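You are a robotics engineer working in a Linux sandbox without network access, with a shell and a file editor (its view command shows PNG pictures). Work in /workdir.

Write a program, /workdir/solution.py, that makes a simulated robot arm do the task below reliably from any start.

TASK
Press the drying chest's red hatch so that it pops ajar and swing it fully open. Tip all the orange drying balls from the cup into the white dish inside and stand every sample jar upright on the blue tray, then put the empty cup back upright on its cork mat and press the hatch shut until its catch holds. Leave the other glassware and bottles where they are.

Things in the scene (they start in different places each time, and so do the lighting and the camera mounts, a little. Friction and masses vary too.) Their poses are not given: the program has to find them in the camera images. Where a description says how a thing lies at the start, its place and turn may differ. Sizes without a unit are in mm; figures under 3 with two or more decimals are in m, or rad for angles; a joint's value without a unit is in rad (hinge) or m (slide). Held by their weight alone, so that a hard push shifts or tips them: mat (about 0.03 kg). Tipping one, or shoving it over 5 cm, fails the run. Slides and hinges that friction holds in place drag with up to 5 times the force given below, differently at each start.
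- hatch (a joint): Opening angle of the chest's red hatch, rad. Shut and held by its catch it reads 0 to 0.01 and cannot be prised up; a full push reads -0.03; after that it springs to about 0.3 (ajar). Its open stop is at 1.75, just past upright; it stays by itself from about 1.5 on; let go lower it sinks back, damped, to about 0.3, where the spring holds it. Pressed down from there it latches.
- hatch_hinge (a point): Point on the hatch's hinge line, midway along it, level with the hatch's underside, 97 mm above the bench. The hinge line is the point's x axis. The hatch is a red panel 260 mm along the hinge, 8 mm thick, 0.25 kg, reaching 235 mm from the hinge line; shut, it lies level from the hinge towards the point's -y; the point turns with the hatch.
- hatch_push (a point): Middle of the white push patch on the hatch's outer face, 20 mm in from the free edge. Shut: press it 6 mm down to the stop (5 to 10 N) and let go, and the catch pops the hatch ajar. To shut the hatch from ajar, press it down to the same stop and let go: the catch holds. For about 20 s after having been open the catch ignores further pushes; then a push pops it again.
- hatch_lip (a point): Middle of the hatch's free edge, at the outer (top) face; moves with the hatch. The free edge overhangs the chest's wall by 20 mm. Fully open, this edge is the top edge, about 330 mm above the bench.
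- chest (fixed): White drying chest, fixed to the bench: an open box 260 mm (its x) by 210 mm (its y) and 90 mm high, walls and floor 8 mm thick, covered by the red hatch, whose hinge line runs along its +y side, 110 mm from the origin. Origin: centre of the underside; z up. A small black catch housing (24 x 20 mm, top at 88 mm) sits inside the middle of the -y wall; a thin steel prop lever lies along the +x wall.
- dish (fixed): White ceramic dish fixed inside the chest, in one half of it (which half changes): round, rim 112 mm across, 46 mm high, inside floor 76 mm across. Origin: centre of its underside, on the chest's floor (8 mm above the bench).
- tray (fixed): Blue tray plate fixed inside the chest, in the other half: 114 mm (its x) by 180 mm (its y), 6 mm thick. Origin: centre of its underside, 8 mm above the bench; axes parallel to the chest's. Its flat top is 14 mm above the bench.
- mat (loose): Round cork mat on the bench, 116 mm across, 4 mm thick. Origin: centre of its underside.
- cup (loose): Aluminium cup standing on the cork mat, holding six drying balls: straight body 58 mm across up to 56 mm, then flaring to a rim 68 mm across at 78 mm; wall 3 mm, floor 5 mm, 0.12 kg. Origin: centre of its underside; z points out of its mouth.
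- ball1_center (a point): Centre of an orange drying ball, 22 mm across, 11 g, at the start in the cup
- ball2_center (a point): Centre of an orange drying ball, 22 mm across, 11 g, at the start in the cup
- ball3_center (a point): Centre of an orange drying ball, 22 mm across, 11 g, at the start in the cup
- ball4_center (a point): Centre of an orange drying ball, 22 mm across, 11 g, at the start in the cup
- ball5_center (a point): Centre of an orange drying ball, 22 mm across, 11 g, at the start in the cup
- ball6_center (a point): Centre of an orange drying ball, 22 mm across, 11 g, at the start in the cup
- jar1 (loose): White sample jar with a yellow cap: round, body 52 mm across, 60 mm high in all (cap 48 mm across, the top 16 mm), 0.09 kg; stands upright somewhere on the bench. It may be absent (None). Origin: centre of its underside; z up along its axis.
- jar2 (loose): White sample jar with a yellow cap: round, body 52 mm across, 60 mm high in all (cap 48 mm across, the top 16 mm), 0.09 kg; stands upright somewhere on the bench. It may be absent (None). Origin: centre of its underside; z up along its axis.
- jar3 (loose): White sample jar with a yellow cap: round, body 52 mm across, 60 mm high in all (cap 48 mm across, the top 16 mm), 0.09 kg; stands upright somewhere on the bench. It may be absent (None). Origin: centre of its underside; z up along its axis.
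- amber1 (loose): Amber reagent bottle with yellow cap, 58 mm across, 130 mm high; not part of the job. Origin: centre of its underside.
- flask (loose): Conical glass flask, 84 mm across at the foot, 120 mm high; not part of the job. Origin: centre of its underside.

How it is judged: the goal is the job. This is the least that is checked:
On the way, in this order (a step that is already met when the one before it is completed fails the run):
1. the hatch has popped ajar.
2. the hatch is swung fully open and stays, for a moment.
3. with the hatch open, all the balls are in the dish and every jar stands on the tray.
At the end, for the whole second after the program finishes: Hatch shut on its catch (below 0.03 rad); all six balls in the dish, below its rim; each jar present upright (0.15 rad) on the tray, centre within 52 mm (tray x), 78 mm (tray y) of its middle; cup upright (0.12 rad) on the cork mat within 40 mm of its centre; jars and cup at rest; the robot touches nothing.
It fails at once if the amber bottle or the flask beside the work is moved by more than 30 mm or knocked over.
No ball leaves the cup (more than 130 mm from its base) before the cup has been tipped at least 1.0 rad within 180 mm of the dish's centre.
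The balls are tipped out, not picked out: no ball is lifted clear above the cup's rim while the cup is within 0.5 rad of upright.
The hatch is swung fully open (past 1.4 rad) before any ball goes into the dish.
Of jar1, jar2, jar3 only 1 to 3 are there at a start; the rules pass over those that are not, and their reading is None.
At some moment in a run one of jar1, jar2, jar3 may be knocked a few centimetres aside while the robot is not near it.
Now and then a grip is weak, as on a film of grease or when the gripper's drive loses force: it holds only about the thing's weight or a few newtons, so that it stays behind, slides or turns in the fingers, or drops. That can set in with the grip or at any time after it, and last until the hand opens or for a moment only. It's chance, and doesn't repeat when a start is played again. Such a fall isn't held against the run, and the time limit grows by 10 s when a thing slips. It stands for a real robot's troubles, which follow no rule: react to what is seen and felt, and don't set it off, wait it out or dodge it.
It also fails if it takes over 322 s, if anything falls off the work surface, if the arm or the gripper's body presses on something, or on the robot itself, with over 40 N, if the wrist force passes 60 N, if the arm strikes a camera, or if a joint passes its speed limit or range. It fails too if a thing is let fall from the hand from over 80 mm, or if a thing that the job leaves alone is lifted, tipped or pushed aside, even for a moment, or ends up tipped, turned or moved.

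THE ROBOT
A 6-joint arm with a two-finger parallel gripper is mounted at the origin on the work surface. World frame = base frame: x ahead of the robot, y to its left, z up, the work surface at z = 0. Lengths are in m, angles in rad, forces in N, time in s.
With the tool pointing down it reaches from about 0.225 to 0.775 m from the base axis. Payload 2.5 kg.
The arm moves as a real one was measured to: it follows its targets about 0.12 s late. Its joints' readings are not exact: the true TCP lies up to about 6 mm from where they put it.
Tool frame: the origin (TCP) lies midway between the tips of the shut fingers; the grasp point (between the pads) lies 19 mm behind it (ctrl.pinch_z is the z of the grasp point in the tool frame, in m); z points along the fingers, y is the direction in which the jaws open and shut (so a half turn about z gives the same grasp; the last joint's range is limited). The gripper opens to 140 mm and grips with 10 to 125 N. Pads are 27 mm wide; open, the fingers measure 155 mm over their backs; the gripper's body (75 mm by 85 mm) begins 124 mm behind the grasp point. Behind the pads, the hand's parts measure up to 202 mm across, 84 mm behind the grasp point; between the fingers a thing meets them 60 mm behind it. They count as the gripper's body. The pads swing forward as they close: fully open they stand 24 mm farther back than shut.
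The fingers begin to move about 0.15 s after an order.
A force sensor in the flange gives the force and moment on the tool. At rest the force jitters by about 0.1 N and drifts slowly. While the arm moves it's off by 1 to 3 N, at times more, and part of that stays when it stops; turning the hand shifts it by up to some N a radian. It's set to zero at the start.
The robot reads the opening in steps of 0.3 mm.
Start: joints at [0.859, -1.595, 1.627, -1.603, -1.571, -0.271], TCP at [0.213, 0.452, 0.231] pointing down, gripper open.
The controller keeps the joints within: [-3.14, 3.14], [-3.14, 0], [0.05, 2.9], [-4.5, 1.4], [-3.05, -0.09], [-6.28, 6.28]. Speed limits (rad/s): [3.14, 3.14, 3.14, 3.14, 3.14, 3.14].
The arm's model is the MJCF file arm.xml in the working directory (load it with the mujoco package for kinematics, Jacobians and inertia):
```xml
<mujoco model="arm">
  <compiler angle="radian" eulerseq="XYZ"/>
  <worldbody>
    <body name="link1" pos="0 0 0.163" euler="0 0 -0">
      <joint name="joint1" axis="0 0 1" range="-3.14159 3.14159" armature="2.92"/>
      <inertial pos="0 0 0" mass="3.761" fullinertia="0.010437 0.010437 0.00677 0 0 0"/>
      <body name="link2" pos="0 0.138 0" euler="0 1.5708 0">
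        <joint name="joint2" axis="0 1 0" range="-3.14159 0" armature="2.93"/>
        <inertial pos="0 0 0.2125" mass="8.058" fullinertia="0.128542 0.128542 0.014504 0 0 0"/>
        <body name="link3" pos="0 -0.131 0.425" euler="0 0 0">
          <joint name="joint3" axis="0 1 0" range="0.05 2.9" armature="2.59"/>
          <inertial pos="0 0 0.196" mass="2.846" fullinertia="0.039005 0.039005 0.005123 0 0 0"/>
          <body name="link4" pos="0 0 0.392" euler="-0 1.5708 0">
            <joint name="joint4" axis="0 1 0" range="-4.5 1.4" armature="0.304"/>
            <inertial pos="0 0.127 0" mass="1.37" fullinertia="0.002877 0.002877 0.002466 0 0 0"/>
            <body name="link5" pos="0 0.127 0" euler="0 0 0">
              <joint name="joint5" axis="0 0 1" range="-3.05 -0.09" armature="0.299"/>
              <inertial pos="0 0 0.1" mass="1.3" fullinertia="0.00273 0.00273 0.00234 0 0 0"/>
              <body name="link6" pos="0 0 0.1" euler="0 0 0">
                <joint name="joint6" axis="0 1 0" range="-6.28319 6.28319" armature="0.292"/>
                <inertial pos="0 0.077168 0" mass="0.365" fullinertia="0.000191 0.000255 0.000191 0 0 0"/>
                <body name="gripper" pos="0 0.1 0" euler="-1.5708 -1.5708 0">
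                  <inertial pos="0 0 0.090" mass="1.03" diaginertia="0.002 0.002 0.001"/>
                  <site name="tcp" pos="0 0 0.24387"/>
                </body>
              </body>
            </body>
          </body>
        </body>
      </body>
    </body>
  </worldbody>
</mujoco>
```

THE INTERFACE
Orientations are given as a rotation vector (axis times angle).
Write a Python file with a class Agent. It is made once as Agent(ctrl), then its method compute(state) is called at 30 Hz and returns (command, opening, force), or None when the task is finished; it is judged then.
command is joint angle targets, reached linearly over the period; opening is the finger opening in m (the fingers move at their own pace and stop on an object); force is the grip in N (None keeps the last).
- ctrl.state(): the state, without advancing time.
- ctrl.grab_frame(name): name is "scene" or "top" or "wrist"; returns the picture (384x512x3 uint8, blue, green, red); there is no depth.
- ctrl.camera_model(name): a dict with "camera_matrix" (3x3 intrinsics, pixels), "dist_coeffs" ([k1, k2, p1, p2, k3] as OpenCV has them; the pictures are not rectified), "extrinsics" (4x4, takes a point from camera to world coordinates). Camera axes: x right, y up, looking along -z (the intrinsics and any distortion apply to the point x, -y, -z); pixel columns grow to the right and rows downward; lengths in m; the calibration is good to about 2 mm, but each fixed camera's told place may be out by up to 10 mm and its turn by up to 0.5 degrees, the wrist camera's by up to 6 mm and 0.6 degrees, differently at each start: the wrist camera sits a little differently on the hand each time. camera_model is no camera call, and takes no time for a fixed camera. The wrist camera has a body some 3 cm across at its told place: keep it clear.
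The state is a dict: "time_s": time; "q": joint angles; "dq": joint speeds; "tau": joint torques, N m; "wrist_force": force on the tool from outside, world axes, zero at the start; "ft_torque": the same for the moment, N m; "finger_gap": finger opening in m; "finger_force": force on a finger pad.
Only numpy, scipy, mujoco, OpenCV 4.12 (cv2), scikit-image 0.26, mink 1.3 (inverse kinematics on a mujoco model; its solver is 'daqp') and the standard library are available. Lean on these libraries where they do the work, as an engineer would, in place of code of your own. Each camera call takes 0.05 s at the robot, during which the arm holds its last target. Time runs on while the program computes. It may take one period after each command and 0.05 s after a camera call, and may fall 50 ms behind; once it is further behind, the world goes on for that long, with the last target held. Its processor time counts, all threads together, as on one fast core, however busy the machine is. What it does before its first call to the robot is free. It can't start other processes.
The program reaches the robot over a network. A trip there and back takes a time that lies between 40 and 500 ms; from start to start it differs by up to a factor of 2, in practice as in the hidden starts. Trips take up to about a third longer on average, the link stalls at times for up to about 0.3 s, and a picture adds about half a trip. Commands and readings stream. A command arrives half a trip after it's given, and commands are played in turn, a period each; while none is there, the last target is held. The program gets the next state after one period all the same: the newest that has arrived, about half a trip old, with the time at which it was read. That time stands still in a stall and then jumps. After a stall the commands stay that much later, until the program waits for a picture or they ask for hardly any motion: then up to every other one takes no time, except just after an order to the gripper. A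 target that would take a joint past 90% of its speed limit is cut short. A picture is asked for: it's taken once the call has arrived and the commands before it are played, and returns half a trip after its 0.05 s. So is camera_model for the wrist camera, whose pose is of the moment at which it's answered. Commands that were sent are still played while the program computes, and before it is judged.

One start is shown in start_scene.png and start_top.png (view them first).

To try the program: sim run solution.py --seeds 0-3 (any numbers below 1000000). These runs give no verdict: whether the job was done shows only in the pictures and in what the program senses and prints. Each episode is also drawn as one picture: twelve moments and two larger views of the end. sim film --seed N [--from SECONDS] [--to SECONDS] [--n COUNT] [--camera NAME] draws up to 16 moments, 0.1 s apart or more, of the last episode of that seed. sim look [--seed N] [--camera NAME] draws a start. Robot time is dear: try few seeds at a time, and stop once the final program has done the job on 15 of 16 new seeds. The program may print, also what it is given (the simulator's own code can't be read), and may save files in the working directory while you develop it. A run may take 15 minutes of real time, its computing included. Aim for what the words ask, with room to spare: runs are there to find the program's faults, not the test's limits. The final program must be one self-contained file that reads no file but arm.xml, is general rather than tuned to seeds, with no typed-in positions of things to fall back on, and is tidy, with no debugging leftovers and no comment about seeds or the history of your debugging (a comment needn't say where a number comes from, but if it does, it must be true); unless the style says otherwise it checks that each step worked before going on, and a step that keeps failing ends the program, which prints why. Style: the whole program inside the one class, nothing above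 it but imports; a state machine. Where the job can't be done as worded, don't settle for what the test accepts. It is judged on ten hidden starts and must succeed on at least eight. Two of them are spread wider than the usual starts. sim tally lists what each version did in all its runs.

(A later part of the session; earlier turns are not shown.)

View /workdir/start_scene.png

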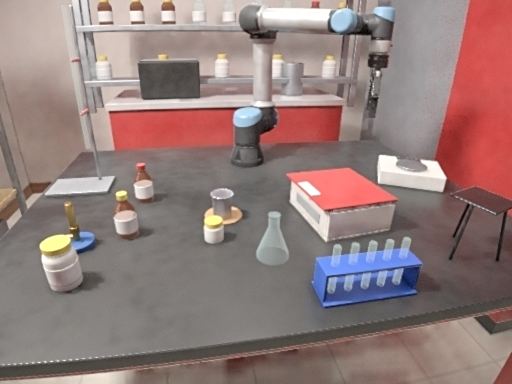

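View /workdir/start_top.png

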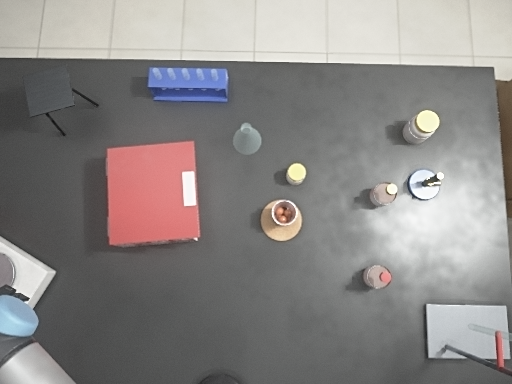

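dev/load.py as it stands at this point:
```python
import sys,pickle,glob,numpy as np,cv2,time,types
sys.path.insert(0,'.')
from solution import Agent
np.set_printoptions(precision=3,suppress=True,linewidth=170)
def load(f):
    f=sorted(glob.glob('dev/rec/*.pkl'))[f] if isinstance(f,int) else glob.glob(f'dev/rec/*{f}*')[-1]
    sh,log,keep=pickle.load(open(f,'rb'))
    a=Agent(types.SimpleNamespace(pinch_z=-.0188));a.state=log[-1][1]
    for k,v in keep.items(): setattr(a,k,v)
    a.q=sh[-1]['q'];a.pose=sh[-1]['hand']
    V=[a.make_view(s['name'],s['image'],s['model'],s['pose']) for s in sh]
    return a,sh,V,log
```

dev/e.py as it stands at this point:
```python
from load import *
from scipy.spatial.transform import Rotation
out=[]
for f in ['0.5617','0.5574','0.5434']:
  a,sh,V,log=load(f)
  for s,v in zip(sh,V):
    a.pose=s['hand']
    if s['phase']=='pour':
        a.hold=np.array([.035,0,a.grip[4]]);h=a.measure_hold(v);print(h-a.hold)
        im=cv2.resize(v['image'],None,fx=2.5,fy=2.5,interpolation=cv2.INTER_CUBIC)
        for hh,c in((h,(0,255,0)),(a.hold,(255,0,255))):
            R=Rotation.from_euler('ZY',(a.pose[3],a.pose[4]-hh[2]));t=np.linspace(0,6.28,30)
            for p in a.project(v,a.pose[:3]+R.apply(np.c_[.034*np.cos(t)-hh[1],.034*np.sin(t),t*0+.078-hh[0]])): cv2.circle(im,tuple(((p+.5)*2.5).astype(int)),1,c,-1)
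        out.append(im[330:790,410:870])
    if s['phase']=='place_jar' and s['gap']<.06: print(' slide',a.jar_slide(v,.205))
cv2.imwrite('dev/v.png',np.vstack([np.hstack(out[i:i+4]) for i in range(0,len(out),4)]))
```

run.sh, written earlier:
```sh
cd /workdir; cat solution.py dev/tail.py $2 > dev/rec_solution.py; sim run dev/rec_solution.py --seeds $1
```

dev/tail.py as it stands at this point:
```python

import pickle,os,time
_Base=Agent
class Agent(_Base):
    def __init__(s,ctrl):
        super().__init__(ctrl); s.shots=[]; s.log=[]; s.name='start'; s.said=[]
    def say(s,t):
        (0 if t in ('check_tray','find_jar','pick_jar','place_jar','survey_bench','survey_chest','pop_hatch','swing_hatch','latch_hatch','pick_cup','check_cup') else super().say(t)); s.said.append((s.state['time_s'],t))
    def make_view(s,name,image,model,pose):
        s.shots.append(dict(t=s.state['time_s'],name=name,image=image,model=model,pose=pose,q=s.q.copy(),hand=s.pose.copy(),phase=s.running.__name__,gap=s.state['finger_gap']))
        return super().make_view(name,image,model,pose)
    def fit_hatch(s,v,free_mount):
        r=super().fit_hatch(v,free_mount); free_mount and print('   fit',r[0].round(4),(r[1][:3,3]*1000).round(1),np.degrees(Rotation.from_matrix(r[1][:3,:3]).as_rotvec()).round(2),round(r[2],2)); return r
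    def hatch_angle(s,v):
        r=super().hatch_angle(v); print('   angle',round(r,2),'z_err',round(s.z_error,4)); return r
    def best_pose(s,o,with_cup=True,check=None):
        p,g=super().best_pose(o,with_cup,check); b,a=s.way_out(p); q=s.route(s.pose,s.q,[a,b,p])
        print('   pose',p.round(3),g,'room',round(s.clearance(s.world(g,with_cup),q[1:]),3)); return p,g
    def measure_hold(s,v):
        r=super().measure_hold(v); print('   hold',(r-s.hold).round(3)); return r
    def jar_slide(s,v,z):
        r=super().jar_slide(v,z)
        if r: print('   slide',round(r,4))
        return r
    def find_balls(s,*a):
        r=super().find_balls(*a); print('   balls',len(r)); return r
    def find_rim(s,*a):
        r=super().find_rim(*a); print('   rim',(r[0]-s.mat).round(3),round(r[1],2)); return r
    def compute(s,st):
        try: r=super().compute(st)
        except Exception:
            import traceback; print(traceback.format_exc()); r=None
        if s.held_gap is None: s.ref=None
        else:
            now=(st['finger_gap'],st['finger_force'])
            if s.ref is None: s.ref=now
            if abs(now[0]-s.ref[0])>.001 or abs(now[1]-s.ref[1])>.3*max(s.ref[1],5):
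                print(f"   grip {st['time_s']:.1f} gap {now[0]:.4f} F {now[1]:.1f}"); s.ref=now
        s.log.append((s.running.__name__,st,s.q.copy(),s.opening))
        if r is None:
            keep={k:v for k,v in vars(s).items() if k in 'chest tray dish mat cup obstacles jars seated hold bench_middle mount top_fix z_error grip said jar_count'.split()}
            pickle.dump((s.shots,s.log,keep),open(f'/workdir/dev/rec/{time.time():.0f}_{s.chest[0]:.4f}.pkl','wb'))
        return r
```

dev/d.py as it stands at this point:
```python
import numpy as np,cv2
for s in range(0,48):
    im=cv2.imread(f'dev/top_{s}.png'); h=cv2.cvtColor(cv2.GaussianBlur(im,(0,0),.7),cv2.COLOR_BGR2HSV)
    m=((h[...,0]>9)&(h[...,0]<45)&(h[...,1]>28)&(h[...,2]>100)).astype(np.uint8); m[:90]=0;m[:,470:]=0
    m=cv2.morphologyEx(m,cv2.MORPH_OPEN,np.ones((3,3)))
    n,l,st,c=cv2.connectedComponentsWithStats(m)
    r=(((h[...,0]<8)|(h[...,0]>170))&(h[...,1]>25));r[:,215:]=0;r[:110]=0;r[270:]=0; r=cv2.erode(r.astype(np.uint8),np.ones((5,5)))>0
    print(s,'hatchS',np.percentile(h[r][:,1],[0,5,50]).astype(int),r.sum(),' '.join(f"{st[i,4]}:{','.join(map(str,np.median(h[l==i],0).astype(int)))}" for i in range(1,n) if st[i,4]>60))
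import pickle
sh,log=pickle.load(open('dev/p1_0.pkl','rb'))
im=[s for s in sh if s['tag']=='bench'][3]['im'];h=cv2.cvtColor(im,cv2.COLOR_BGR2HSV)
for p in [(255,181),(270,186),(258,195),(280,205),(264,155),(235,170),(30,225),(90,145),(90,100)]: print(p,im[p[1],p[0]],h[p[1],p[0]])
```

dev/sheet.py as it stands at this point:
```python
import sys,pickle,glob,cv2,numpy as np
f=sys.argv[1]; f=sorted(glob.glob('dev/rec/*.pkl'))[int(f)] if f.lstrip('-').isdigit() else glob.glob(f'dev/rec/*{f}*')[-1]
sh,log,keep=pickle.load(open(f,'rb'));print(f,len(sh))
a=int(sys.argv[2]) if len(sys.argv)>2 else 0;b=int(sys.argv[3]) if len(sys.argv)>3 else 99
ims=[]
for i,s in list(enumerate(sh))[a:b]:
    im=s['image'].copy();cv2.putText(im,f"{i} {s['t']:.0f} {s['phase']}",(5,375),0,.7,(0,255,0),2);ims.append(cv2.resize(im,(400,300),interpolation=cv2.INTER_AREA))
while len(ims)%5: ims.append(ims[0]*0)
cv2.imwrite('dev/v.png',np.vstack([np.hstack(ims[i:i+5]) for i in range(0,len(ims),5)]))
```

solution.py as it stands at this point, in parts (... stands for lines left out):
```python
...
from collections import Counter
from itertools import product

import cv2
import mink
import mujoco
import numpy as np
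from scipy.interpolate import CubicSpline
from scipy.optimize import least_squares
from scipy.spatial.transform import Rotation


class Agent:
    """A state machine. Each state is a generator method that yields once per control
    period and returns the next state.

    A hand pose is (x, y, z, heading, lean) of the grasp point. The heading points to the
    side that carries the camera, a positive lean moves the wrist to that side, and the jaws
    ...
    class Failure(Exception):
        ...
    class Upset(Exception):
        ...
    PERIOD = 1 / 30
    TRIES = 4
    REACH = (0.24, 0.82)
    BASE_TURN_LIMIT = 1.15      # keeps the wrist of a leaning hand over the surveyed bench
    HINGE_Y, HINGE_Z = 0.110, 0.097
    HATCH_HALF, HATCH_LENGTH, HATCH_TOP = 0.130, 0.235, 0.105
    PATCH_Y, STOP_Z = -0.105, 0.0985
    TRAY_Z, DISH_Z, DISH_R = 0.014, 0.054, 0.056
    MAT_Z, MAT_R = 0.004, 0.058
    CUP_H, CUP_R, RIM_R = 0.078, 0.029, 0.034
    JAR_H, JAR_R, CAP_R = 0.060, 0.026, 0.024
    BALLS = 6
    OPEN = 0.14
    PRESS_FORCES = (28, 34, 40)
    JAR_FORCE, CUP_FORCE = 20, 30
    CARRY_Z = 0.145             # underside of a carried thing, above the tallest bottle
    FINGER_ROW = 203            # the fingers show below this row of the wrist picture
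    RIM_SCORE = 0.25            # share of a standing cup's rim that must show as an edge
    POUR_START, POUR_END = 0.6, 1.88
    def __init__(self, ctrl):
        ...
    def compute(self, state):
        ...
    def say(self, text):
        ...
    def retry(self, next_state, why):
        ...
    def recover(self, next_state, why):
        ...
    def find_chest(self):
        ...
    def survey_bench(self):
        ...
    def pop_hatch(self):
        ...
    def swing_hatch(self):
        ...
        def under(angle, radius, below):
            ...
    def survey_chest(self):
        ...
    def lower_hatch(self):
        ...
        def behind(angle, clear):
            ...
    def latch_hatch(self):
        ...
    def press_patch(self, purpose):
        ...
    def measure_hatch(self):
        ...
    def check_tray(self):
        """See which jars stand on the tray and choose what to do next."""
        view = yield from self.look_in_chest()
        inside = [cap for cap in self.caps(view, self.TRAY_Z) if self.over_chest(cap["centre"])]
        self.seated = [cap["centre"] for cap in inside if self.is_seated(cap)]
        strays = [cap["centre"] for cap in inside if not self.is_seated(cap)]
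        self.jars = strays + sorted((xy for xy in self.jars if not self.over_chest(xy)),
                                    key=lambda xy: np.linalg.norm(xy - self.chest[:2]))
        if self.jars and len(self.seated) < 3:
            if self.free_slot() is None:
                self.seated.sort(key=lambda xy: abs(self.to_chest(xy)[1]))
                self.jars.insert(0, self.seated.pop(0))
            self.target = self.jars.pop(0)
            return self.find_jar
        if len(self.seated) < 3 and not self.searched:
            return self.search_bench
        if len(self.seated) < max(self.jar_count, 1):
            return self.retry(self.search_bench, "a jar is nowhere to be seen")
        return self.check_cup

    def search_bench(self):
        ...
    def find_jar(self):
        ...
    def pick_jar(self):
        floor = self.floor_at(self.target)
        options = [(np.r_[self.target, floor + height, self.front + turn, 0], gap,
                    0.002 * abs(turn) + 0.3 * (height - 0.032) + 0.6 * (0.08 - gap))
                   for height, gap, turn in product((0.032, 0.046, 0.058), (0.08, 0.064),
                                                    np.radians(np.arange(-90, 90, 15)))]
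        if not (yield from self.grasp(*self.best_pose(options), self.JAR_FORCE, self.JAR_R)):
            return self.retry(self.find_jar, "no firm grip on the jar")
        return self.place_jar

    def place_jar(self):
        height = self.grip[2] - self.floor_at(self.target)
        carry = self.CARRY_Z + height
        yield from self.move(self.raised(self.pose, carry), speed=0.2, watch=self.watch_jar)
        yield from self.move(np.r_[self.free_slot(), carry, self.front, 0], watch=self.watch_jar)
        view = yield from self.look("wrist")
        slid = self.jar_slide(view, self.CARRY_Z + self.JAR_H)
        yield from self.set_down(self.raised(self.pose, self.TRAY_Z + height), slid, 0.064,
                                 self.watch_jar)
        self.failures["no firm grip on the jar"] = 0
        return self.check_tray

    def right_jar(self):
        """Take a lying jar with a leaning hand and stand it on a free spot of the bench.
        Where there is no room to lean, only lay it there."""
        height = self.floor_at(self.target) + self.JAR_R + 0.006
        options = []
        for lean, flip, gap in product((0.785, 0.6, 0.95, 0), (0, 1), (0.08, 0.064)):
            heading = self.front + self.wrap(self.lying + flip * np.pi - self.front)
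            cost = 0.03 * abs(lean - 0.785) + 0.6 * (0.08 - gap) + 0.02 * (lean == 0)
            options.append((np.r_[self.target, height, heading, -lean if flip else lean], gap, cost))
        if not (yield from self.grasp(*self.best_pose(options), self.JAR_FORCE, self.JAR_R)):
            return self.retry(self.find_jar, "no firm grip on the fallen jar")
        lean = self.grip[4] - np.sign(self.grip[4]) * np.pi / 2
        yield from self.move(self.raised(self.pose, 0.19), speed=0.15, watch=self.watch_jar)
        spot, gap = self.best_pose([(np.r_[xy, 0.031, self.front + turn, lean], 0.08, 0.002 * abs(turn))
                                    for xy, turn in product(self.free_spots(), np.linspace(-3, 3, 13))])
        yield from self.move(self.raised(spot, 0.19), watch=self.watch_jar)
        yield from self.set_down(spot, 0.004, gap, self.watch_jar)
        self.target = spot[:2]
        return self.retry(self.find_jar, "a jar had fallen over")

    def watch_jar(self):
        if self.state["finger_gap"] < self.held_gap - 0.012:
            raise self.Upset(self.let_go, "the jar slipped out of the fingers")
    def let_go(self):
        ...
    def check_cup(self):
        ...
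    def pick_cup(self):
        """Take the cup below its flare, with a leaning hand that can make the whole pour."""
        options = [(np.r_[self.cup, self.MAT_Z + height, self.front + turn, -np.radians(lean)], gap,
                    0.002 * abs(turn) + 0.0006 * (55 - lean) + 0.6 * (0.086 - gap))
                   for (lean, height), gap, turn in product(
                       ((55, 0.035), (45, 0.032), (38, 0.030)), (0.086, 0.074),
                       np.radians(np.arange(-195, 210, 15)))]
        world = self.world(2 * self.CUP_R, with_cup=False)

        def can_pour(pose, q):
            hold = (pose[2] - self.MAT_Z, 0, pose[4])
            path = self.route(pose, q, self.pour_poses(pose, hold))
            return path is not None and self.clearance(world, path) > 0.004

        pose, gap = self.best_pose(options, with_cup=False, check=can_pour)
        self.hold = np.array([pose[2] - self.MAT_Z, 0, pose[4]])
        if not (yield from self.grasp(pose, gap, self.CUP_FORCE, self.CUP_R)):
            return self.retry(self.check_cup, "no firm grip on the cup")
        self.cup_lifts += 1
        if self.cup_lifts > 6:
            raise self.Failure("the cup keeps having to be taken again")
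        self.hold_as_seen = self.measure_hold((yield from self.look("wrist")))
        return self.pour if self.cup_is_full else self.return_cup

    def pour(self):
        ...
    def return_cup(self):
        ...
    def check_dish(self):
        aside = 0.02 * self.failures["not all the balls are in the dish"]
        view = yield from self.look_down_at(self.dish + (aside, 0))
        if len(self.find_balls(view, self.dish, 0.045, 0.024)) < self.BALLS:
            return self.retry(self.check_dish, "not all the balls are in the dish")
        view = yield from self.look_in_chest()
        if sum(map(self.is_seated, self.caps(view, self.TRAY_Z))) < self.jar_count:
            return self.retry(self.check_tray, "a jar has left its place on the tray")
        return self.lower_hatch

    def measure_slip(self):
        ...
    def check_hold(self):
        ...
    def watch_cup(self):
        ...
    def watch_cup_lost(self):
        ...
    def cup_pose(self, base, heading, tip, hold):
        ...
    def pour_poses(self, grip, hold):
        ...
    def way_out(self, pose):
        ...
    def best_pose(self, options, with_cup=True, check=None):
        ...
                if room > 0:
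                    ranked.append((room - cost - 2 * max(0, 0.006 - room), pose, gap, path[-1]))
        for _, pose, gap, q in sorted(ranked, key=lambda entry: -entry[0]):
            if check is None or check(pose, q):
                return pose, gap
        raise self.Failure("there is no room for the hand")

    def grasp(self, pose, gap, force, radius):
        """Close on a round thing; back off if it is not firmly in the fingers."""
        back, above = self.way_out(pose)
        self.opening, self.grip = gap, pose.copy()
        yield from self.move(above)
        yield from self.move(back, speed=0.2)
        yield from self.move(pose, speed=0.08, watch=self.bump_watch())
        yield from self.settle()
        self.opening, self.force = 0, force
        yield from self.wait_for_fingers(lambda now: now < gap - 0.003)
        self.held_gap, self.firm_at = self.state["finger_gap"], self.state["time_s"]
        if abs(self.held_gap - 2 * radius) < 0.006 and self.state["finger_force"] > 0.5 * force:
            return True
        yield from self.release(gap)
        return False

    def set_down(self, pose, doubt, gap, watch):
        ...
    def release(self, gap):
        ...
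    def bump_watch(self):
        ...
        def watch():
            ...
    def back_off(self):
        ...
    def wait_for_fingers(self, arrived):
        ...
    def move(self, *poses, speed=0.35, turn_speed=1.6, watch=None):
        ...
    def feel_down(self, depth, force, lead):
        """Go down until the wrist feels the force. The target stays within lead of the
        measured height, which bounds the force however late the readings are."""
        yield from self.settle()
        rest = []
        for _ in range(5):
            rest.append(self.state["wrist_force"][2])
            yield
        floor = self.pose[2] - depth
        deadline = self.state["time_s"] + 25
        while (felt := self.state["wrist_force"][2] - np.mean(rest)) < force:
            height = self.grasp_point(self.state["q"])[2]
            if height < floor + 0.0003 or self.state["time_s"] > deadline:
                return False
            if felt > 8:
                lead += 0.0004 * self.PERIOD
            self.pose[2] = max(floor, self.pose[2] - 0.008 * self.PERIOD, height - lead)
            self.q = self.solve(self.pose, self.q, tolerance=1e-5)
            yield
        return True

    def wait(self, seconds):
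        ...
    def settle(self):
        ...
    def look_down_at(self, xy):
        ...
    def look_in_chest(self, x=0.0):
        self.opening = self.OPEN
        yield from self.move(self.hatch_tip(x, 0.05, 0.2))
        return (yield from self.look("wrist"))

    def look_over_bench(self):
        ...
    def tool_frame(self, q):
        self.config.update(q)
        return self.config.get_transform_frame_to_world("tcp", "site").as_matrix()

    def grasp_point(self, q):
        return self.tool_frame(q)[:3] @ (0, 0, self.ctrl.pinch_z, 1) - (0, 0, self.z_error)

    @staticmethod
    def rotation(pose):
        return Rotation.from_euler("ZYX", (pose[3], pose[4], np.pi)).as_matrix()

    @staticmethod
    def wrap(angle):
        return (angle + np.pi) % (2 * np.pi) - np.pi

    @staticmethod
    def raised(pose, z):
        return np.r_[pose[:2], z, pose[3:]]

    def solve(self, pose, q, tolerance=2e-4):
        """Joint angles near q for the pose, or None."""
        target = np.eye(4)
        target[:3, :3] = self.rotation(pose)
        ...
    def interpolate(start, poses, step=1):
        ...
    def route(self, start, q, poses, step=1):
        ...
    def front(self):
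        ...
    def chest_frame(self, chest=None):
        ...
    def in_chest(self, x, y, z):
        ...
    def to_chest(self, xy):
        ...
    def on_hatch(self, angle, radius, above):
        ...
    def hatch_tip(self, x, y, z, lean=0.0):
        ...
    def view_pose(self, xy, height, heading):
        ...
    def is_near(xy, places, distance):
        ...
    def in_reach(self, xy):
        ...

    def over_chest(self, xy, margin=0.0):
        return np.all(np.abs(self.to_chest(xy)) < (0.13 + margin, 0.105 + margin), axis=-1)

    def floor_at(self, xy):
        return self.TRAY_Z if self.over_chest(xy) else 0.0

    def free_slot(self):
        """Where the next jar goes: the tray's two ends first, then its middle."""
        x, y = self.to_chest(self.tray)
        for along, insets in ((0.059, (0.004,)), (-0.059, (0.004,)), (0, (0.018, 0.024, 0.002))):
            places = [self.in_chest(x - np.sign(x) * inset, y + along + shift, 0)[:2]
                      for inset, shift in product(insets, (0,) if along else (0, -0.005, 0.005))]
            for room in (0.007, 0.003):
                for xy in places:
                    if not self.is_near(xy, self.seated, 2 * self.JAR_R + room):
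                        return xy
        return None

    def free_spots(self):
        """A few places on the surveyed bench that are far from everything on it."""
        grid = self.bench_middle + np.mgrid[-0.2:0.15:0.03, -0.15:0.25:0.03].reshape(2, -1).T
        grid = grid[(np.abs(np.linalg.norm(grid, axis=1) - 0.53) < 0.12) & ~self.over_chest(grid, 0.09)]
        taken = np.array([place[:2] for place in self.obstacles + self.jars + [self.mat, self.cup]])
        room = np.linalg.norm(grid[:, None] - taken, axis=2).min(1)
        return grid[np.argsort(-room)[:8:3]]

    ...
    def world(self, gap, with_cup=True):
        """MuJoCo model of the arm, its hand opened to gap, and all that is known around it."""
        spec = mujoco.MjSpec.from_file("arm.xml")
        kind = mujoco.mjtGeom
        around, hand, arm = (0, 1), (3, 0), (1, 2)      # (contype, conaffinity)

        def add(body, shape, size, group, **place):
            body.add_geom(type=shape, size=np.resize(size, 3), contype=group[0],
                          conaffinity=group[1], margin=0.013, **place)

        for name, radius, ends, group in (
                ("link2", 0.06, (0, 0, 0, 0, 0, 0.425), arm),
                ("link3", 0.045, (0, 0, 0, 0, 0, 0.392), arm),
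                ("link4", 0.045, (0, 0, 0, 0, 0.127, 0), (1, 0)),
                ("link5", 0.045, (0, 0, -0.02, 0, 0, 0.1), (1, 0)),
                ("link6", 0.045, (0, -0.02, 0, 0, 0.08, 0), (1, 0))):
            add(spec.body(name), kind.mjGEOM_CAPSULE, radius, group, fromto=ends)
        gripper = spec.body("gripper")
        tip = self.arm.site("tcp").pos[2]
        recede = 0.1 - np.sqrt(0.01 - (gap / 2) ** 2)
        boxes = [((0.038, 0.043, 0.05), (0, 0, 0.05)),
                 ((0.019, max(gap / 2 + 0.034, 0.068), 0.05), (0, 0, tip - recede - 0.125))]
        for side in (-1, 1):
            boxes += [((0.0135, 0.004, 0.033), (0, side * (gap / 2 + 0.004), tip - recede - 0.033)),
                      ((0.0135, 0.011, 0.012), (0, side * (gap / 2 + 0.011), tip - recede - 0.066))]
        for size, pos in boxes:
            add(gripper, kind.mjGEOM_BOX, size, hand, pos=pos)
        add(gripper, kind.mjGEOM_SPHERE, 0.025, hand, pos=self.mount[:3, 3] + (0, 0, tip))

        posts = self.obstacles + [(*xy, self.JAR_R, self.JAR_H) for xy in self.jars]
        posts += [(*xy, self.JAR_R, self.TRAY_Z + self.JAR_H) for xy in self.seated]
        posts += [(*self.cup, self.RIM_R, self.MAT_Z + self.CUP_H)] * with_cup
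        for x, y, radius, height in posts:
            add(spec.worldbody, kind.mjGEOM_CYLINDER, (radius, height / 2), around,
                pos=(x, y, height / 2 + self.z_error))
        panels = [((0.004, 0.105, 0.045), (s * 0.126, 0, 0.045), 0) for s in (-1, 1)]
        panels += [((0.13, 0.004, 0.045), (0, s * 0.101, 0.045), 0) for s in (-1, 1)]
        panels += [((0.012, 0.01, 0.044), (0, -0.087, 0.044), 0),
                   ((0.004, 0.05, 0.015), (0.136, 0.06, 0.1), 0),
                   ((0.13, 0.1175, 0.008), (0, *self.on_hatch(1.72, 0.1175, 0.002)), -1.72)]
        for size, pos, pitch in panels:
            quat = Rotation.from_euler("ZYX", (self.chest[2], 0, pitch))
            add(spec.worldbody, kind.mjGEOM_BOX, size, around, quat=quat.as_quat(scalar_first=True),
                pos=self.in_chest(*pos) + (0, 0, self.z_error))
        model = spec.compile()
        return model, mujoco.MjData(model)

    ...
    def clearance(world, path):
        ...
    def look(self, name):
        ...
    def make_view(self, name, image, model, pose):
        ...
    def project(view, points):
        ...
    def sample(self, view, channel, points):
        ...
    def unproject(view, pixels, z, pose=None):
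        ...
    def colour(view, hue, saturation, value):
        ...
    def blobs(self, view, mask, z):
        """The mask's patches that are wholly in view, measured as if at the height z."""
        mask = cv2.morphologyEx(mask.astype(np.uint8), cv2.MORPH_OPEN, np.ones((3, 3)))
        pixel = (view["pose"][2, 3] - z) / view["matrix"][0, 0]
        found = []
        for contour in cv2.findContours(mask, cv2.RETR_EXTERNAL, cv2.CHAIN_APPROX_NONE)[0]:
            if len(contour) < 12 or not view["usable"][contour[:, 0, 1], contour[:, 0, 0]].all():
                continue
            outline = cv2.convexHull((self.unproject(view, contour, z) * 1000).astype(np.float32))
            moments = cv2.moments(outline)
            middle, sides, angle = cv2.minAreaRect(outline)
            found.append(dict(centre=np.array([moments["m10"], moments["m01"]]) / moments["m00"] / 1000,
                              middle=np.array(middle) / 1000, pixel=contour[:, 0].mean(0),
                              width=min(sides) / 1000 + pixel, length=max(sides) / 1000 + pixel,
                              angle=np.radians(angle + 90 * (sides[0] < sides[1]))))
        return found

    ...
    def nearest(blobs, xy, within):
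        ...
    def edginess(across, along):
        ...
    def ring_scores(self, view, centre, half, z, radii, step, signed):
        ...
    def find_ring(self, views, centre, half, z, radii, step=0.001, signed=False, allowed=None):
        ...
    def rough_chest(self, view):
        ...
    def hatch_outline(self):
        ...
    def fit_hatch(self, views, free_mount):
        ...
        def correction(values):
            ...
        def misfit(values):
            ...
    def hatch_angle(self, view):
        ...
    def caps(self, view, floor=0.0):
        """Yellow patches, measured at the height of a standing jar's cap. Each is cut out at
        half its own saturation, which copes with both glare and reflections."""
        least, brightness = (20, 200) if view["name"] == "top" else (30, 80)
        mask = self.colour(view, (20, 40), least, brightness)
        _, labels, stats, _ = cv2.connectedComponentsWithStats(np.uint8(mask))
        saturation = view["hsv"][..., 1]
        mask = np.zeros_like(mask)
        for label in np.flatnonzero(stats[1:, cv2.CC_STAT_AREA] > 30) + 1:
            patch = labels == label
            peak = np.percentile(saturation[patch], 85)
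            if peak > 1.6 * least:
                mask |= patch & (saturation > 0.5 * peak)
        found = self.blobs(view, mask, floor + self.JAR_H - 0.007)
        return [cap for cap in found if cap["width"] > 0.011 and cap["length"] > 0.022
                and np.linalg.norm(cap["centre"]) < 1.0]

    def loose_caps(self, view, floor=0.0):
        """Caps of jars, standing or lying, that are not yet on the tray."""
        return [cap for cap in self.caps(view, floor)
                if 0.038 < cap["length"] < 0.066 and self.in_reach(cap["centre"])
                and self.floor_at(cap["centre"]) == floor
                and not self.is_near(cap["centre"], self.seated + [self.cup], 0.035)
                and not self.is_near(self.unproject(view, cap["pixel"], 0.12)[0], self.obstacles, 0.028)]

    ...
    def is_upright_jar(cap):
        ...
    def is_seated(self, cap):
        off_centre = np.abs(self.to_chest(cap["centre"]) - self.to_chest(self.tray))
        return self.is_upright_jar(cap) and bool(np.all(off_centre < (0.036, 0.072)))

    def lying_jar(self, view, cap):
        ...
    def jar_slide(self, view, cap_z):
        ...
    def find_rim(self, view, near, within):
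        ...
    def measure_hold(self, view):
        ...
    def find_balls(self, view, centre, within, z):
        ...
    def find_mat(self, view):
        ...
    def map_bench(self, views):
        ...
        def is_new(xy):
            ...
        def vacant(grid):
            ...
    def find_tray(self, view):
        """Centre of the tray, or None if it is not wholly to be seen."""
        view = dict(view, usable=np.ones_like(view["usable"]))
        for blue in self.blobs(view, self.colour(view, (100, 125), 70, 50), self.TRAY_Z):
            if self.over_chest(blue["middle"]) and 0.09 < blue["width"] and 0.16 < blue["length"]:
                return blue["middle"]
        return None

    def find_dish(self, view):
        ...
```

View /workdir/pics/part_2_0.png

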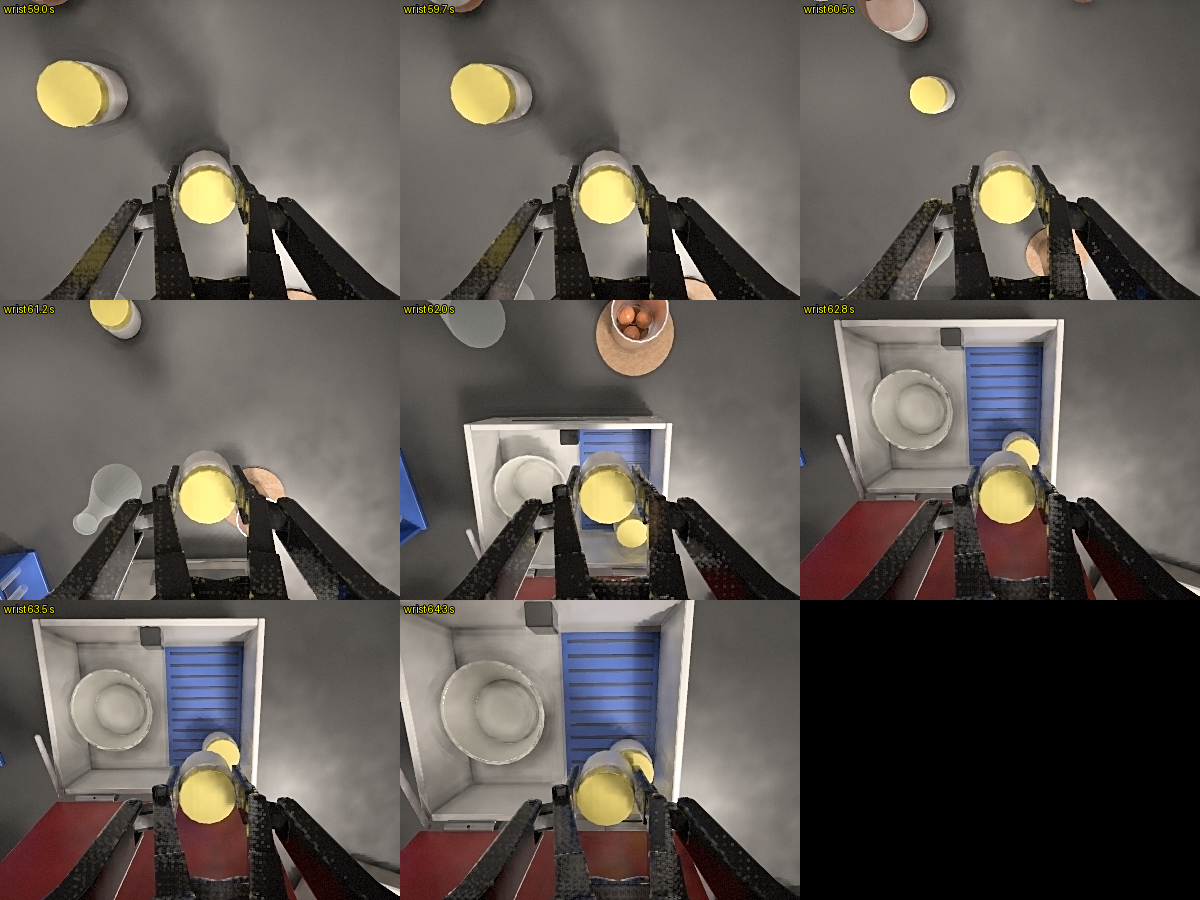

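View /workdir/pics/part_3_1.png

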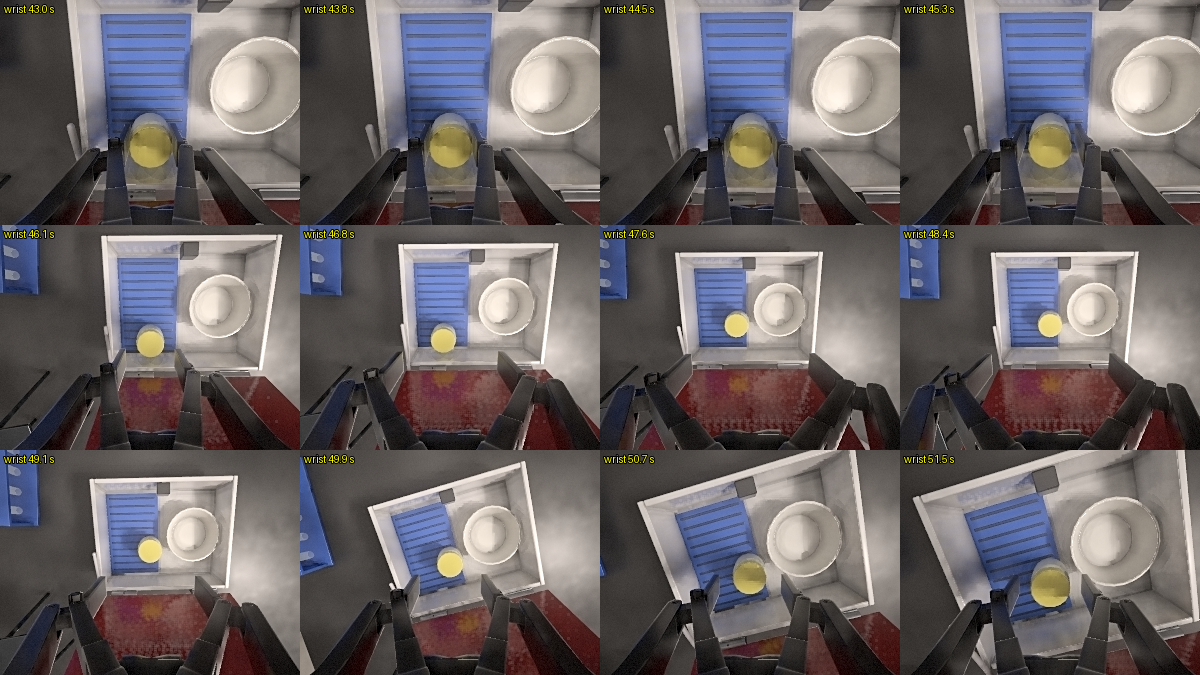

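```bash
cd /workdir; python - <<'E'
s=open('dev/tail.py').read()
s=s.replace("        return super().make_view(name,image,model,pose)","        s.flush()\n        return super().make_view(name,image,model,pose)")
i=s.index("        if r is None:")
s=s[:i]+'''        if r is None or len(s.log)>15: s.flush()
        return r
    def flush(s):
        if not hasattr(s,'f'): s.f=open(f'/workdir/dev/rec/{time.time():.0f}_{s.wrist_model["camera_matrix"][0,2]:.2f}.pkl','wb'); print('   rec',s.f.name[-10:-4])
        keep={k:v for k,v in vars(s).items() if k in 'chest tray dish mat cup obstacles jars seated hold bench_middle mount top_fix z_error grip jar_count target'.split()}
        pickle.dump((s.shots,s.log,keep),s.f); s.f.flush(); s.shots=[]; s.log=[]
'''
s=s.replace("    def compute","""    def check_tray(s):
        r=yield from super().check_tray(); print('   seated',[(s.to_chest(x)*1e3).round().tolist() for x in s.seated],'todo',len(s.jars),r.__name__); return r
    def compute""").replace("import pickle","np.set_printoptions(suppress=True)\nimport pickle")
open('dev/tail.py','w').write(s)
open('dev/rd.py','w').write('''import pickle,glob
def rd(f):
    f=str(f); f=sorted(glob.glob('dev/rec/*.pkl'))[int(f)] if f.lstrip('-').isdigit() else sorted(glob.glob(f'dev/rec/*{f}*'))[-1]
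    h=open(f,'rb');sh=[];log=[]
    while True:
        try: a,b,keep=pickle.load(h)
        except Exception: return sh,log,keep
        sh+=a;log+=b
''')
import re
for n in ['sheet','tr','load']:
    L=open(f'dev/{n}.py').read().split('\n');o=[]
    for l in L:
        if 'sorted(glob' in l: continue
        l=re.sub(r"pickle.load\(open\(f,'rb'\)\)(;print.*)?","rd(f)" if n=='load' else 'rd(sys.argv[1])',l);o.append(l)
    open(f'dev/{n}.py','w').write('from rd import rd\n'+'\n'.join(o))
E
sim film --seed 0 --from 47 --to 58 --n 12 --camera wrist
```

View /workdir/pics/part_4_0.png

```text
picture: /workdir/pics/part_4_0.png
```

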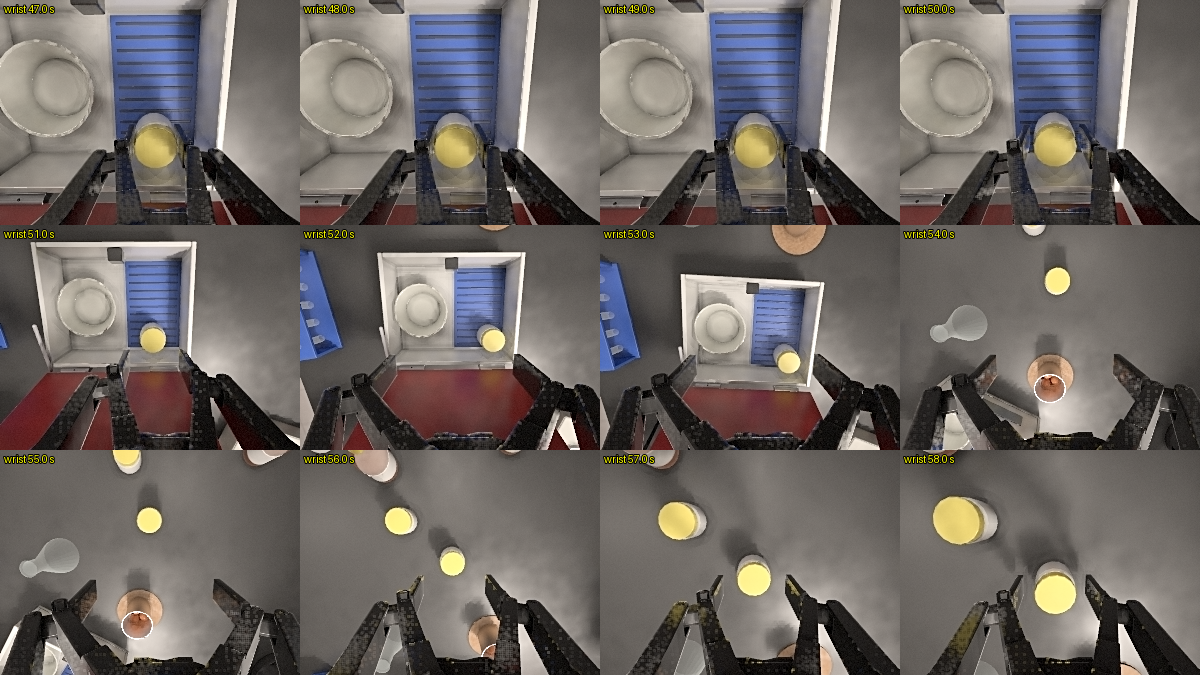

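```bash
cd /workdir; python - <<'E'
s=open('solution.py').read()
def between(a,b,new):
    global s
    i=s.index(a); j=s.index(b,i); s=s[:i]+new+s[j:]
def rep(a,b):
    global s
    assert a in s,a
    s=s.replace(a,b)
rep("self.hatch_tip(x, 0.05, 0.2)","self.hatch_tip(x, 0.075, 0.26)")
rep("from scipy.spatial.transform import Rotation\n","from scipy.spatial.transform import Rotation\nfrom skimage.segmentation import watershed\n")
rep('''        self.seated = [cap["centre"] for cap in inside if''','''        if len(inside) < len(self.seated):
            again = self.retry(self.check_tray, "a jar is missing from the tray")
            if self.failures["a jar is missing from the tray"] % 2:
                return again
        self.seated = [cap["centre"] for cap in inside if''')
rep('''        if len(inside) < len(self.seated):
            again = self.retry(self.check_tray, "a jar is missing from the tray")
            if self.failures["a jar is missing from the tray"] % 2:
                return again
''','''        if len(inside) < len(self.seated):
            view = yield from self.look_in_chest(self.to_chest(self.tray)[0])
            inside = self.caps_in_chest(view)
''')
rep('''        inside = [cap for cap in self.caps(view, self.TRAY_Z) if self.over_chest(cap["centre"])]
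''','''        inside = self.caps_in_chest(view)
''')
rep("sum(map(self.is_seated, self.caps(view, self.TRAY_Z)))","sum(map(self.is_seated, self.caps_in_chest(view)))")
rep('''    def loose_caps(''','''    def caps_in_chest(self, view):
        return [cap for cap in self.caps(view, self.TRAY_Z) if self.over_chest(cap["centre"], -0.012)]

    def loose_caps(''')
rep('''        if not (yield from self.grasp(*self.best_pose(options), self.JAR_FORCE, self.JAR_R)):
            return self.retry(self.find_jar, "no firm grip on the jar")
''','''        yield from self.approach(*self.best_pose(options))
        view = self.whole((yield from self.look("wrist")))
        if self.nearest(self.caps(view, floor), self.target, 0.009) is None:
            yield from self.move(self.raised(self.pose, 0.19))
            return self.retry(self.find_jar, "the jar moved while the hand came")
        if not (yield from self.grasp(self.JAR_FORCE, self.JAR_R)):
            return self.retry(self.find_jar, "no firm grip on the jar")
''')
rep('''        if not (yield from self.grasp(*self.best_pose(options), self.JAR_FORCE, self.JAR_R)):
''','''        yield from self.approach(*self.best_pose(options))
        if not (yield from self.grasp(self.JAR_FORCE, self.JAR_R)):
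''')
rep('''        if not (yield from self.grasp(pose, gap, self.CUP_FORCE, self.CUP_R)):
''','''        yield from self.approach(pose, gap)
        if not (yield from self.grasp(self.CUP_FORCE, self.CUP_R)):
''')
between("    def grasp(self, pose","        yield from self.settle()\n        self.opening, self.force",'''    def approach(self, pose, gap):
        back, above = self.way_out(pose)
        self.opening, self.grip = gap, pose.copy()
        yield from self.move(above)
        yield from self.move(back, speed=0.2)

    def grasp(self, force, radius):
        """Close on the round thing just approached; back off if it is not firmly held."""
        gap = self.opening
        yield from self.move(self.grip, speed=0.08, watch=self.bump_watch())
''')
between("    def place_jar","    def right_jar",'''    def place_jar(self):
        """Carry the jar over the tray's far end, from where the rest of the tray is in view."""
        height = self.grip[2] - self.floor_at(self.target)
        carry, hover = self.CARRY_Z + height, 0.12 + height
        over = np.r_[self.in_chest(self.to_chest(self.tray)[0], 0.05, carry), self.front, 0]
        yield from self.move(self.raised(self.pose, carry), speed=0.2, watch=self.watch_jar)
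        yield from self.move(over, self.raised(over, hover), speed=0.3, watch=self.watch_jar)
        view = self.whole((yield from self.look("wrist")))
        slid = self.jar_slide(view, hover - height + self.JAR_H)
        slot = self.free_slot([cap["outline"] for cap in self.caps_in_chest(view)
                               if self.to_chest(cap["centre"])[1] < 0.03])
        if slot is None:
            yield from self.park_jar(height, 0, slid)
            self.jars.append(self.target)
            return self.retry(self.check_tray, "no free place on the tray")
        yield from self.move(np.r_[slot, hover, self.front, 0], speed=0.2, watch=self.watch_jar)
        yield from self.set_down(self.raised(self.pose, self.TRAY_Z + height), slid, 0.064, self.watch_jar)
        self.seated.append(slot)
        return self.check_tray

    def park_jar(self, height, lean, doubt):
        """Put the held jar down on a free spot of the bench."""
        yield from self.move(self.raised(self.pose, 0.19), speed=0.15, watch=self.watch_jar)
        spot, gap = self.best_pose([(np.r_[xy, height, self.front + turn, lean], 0.08, 0.002 * abs(turn))
                                    for xy, turn in product(self.free_spots(), np.linspace(-3, 3, 13))])
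        yield from self.move(self.raised(spot, 0.19), watch=self.watch_jar)
        yield from self.set_down(spot, doubt, gap, self.watch_jar)
        self.target = spot[:2]

''')
between("        lean = self.grip[4] - np.sign","        return self.retry(self.find_jar, \"a jar had",'''        yield from self.park_jar(0.031, self.grip[4] - np.sign(self.grip[4]) * np.pi / 2, 0.004)
''')
between("    def free_slot","    def free_spots",'''    def free_slot(self, outlines=()):
        """Where the next jar goes, clear of the seated ones and of the outlines of any caps:
        as near as may be to the tray's far end, else its near end, else its middle."""
        around = np.linspace(0, 2 * np.pi, 24)
        circle = self.CAP_R * np.c_[np.cos(around), np.sin(around)]
        taken = self.to_chest(np.vstack([(0, 0), *outlines, *(xy + circle for xy in self.seated)]))
        tray = self.to_chest(self.tray)
        offsets = np.mgrid[0.004:0.025:0.002, -0.06:0.061:0.002].reshape(2, -1).T
        places = tray + offsets * (-np.sign(tray[0]), 1)
        apart = np.abs(places[:, None] - taken)
        room = np.linalg.norm(apart, axis=2).min(1)
        fits = (room > self.JAR_R + 0.005) & ~np.all(apart < (0.044, 0.018), axis=2).any(1)
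        liking = [0.3 * np.linalg.norm(offsets - best, axis=1) + 0.01 * rank
                  for rank, best in enumerate(((0.004, 0.06), (0.004, -0.06), (0.018, 0)))]
        cost = np.min(liking, axis=0) - np.minimum(room, 0.036) + ~fits
        return self.in_chest(*places[cost.argmin()], 0)[:2] if fits.any() else None

''')
rep('''        for size, pos, pitch in panels:''','''        for angle in np.linspace(0, 2 * np.pi, 20, endpoint=False):
            wall = self.dish + (self.DISH_R - 0.006) * np.array([np.cos(angle), np.sin(angle)])
            add(spec.worldbody, kind.mjGEOM_CYLINDER, (0.007, self.DISH_Z / 2), around,
                pos=(*wall, self.DISH_Z / 2 + self.z_error))
        for size, pos, pitch in panels:''')
between("        mask = np.zeros_like(mask)\n","        return [cap for cap in found",'''        found = []
        for label in np.flatnonzero(stats[1:, cv2.CC_STAT_AREA] > 30) + 1:
            patch = labels == label
            peak = np.percentile(saturation[patch], 85)
            if peak > 1.6 * least:
                patch &= saturation > 0.5 * peak
                depth = cv2.distanceTransform(np.uint8(patch), cv2.DIST_L2, 5)
                count, parts = cv2.connectedComponents(np.uint8(depth > 0.7 * depth.max()))
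                parts = watershed(-depth, parts, mask=patch) if count > 2 else patch
                for part in range(1, count):
                    found += self.blobs(view, parts == part, floor + self.JAR_H - 0.007)
''')
rep("half its own saturation, which copes with both glare and reflections.","half its own saturation, to cope with glare and reflections; touching caps are parted.")
rep('''                              middle=np''','''                              outline=outline[:, 0] / 1000, middle=np''')
rep("(0.036, 0.072)","(0.044, 0.074)")
rep('''        view = dict(view, usable=np.ones_like(view["usable"]))
        for blue in self.blobs(view, self.colour''','''        for blue in self.blobs(self.whole(view), self.colour''')
rep('''    @staticmethod
    def project(''','''    @staticmethod
    def whole(view):
        """The view with nothing masked, for things between the fingers or cut by the border."""
        return dict(view, usable=np.ones_like(view["usable"]))

    @staticmethod
    def project(''')
open('solution.py','w').write(s)
E
cat > dev/e.py <<'E'
from load import *
for f in ['0.5774','0.5434']:
  a,sh,V,log=load(f)
  for s,v in zip(sh,V):
    if s['phase'] in('check_tray','place_jar'):
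        t=time.time();c=a.caps_in_chest(a.whole(v));print(s['phase'],[(a.to_chest(k['centre']),round(k['width'],3),round(k['length'],3)) for k in c],round(time.time()-t,3))
  a.seated=[]
  for i in range(4):
    x=a.free_slot();print(None if x is None else a.to_chest(x)); a.seated.append(x)
E
python dev/e.py && time bash dev/run.sh 0,1,8,9
```

```text
check_tray [] 0.009
place_jar [] 0.015
check_tray [(array([-0.062,  0.06 ]), np.float64(0.047), np.float64(0.049))] 0.01
place_jar [(array([-0.063,  0.015]), np.float64(0.085), np.float64(0.137))] 0.01
check_tray [(array([-0.062, -0.06 ]), np.float64(0.051), np.float64(0.051)), (array([-0.062,  0.061]), np.float64(0.047), np.float64(0.05))] 0.012
place_jar [(array([-0.061, -0.058]), np.float64(0.048), np.float64(0.048)), (array([-0.053,  0.055]), np.float64(0.086), np.float64(0.09))] 0.015
check_tray [(array([-0.062, -0.06 ]), np.float64(0.051), np.float64(0.051)), (array([-0.048,  0.   ]), np.float64(0.048), np.float64(0.05)), (array([-0.061,  0.061]), np.float64(0.047), np.float64(0.05))] 0.014
[-0.06   0.061]
[-0.06  -0.059]
[-0.06   0.001]
None
place_jar [] 0.009
place_jar [(array([0.062, 0.06 ]), np.float64(0.047), np.float64(0.05))] 0.009
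place_jar [(array([0.057, 0.019]), np.float64(0.112), np.float64(0.117))] 0.011
place_jar [(array([ 0.062, -0.06 ]), np.float64(0.048), np.float64(0.049)), (array([0.062, 0.06 ]), np.float64(0.047), np.float64(0.05))] 0.013
place_jar [(array([ 0.062, -0.058]), np.float64(0.046), np.float64(0.047)), (array([0.043, 0.062]), np.float64(0.093), np.float64(0.112))] 0.014
place_jar [(array([ 0.062, -0.059]), np.float64(0.048), np.float64(0.049)), (array([0.048, 0.   ]), np.float64(0.047), np.float64(0.049)), (array([0.062, 0.06 ]), np.float64(0.047), np.float64(0.05))] 0.017
[0.062 0.06 ]
[ 0.062 -0.06 ]
[0.062 0.   ]
None
seed 0: ran (183.62 s, 1.95 s of it while the program computed)
  peaks (forces smoothed over 0.04 s; joint_speed as a share of its limit): {'wrist_N': 34.13, 'joint_speed': 0.54}
  printed:
       rec 250.86
       fit [ 0.5619  0.1777 -0.1487] [-3.   4.3 -3.1] [ 0.1  -0.33 -0.52] 1.0
       angle 0.29 z_err 0.003
       seated [] todo 2 find_jar
       pose [ 0.715 -0.001  0.032 -1.719  0.   ] 0.08 room 0.025
      44.4 s  retrying: no firm grip on the jar
       pose [ 0.714  0.     0.032 -1.719  0.   ] 0.08 room 0.025
      50.2 s  retrying: the jar moved while the hand came
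       pose [ 0.647  0.01   0.032 -1.719  0.   ] 0.08 room 0.025
       seated [[-61.0, 62.0]] todo 1 find_jar
       pose [ 0.505 -0.25   0.032 -1.719  0.   ] 0.08 room 0.025
       seated [[-61.0, -60.0], [-61.0, 62.0]] todo 0 find_jar
       pose [ 0.593 -0.345  0.032 -1.719  0.   ] 0.08 room 0.025
       seated [[-61.0, -60.0], [-45.0, 5.0], [-61.0, 61.0]] todo 0 check_cup
       rim [ 0.005 -0.008] 0.54
       balls 5
       pose [ 0.443 -0.04   0.039 -4.076 -0.96 ] 0.086 room 0.025
     123.2 s  retrying: no firm grip on the cup
       rim [ 0.003 -0.006] 0.54
       balls 6
       pose [ 0.441 -0.038  0.039 -3.814 -0.96 ] 0.086 room 0.025
       hold [-0.001 -0.003  0.008]
     133.2 s  pour
       hold [-0.001 -0.003  0.008]
       hold [ 0.003 -0.005  0.008]
     145.1 s  return_cup
       hold [ 0.001 -0.004  0.024]
       pose [ 0.438 -0.032  0.039 -3.814 -0.96 ] 0.086 room 0.025
       rim [-0.001  0.   ] 0.54
       balls 0
     160.8 s  check_dish
       balls 6
     164.8 s  lower_hatch
       angle 0.0 z_err 0.003
     182.1 s  done
seed 1: ran (111.12 s, 1.36 s of it while the program computed)
  peaks (forces smoothed over 0.04 s; joint_speed as a share of its limit): {'wrist_N': 32.29, 'joint_speed': 0.53}
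  printed:
       rec 250.86
       fit [0.5559 0.215  0.13  ] [ 3.2  3.  -2.7] [ 0.15 -0.07 -0.46] 1.0
       angle 0.29 z_err 0.0032
       seated [] todo 0 find_jar
       pose [ 0.684 -0.054  0.032 -1.179  0.   ] 0.08 room 0.025
       seated [[27.0, 30.0]] todo 0 search_bench
      48.6 s  search_bench
       seated [[27.0, 30.0]] todo 0 check_cup
       rim [-0.005 -0.001] 0.52
       balls 6
       pose [ 0.473 -0.247  0.039 -1.441 -0.96 ] 0.086 room 0.025
       hold [-0.001 -0.002 -0.024]
      64.5 s  pour
       hold [ 0.    -0.003 -0.008]
       hold [ 0.002 -0.004  0.024]
      75.9 s  return_cup
       hold [ 0.003 -0.007  0.024]
       pose [ 0.478 -0.246  0.039 -1.441 -0.96 ] 0.086 room 0.025
       rim [-0.001 -0.001] 0.47
       balls 0
      89.7 s  check_dish
       balls 6
      93.3 s  lower_hatch
       angle 0.0 z_err 0.0031
     109.7 s  done
seed 8: ran (123.01 s, 1.39 s of it while the program computed)
  peaks (forces smoothed over 0.04 s; joint_speed as a share of its limit): {'wrist_N': 33.72, 'joint_speed': 0.53}
  printed:
       rec 250.86
       fit [0.5467 0.2168 0.0837] [ 1.4  3.  -3.5] [0.02 0.19 0.14] 1.0
       angle 0.29 z_err 0.003
       seated [] todo 0 find_jar
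       pose [ 0.707 -0.11   0.032 -1.487  0.   ] 0.08 room 0.024
       seated [[-62.0, 61.0]] todo 0 search_bench
      56.1 s  search_bench
       seated [[-62.0, 61.0]] todo 0 check_cup
       rim [ 0.008 -0.002] 0.5
       balls 5
       pose [ 0.508 -0.188  0.039 -1.487 -0.96 ] 0.086 room 0.025
       hold [ 0.001 -0.004  0.   ]
      73.6 s  pour
       hold [ 0.001 -0.004  0.   ]
       hold [ 0.001 -0.001 -0.024]
      85.2 s  return_cup
       hold [ 0.001 -0.004  0.   ]
       pose [ 0.5   -0.186  0.039 -1.487 -0.96 ] 0.086 room 0.025
       rim [-0.001 -0.001] 0.49
       balls 0
      99.6 s  check_dish
       balls 6
     103.6 s  lower_hatch
       angle 0.0 z_err 0.003
     121.5 s  done
seed 9: ran (172.06 s, 2.08 s of it while the program computed)
  peaks (forces smoothed over 0.04 s; joint_speed as a share of its limit): {'wrist_N': 35.35, 'joint_speed': 0.53}
  printed:
       rec 250.86
       fit [0.5737 0.1786 0.082 ] [-2.1  0.8 -4.5] [-0.17  0.2  -0.1 ] 1.0
       angle 0.29 z_err 0.0032
       seated [] todo 2 find_jar
       pose [ 0.622 -0.108  0.032 -2.012  0.   ] 0.08 room 0.025
       seated [[-95.0, 62.0]] todo 1 find_jar
       pose [ 0.671 -0.259  0.032 -1.489  0.   ] 0.08 room 0.025
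       seated [[-61.0, -62.0], [-95.0, 62.0]] todo 0 find_jar
       pose [ 0.478 -0.293  0.032 -1.489  0.   ] 0.08 room 0.025
       seated [[-61.0, -63.0], [-42.0, 24.0], [-95.0, 62.0]] todo 0 check_cup
       rim [0.012 0.007] 0.51
       balls 6
       pose [ 0.462 -0.073  0.039 -2.798 -0.96 ] 0.086 room 0.023
       hold [-0.004  0.004 -0.056]
     100.3 s  pour
       hold [-0.003  0.002 -0.04 ]
       hold [ 0.004 -0.005  0.032]
     105.3 s  retrying: the cup slid in the fingers
     105.3 s  return_cup
       hold [-0.004  0.003 -0.056]
       pose [ 0.45  -0.08   0.039 -2.798 -0.96 ] 0.086 room 0.025
       rim [-0.001  0.001] 0.44
       balls 6
       pose [ 0.449 -0.079  0.039 -0.703 -0.96 ] 0.086 room 0.025
       hold [ 0.003 -0.006  0.016]
     123.3 s  pour
       hold [ 0.003 -0.006  0.016]
       hold [ 0.007 -0.008  0.056]
     134.5 s  return_cup
       hold [ 0.    -0.003 -0.024]
       pose [ 0.45  -0.08   0.039 -0.703 -0.96 ] 0.086 room 0.025
       rim [ 0.    -0.001] 0.44
       balls 0
     148.8 s  check_dish
       balls 6
     152.7 s  lower_hatch
       angle 0.0 z_err 0.0031
     170.6 s  done
seed 0 drawn, picture: /workdir/pics/film_16_0.png
seed 1 drawn, picture: /workdir/pics/film_16_1.png
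seed 8 drawn, picture: /workdir/pics/film_16_8.png
seed 9 drawn, picture: /workdir/pics/film_16_9.png
4 run

real	7m17.611s
user	0m0.067s
sys	0m0.025s
```

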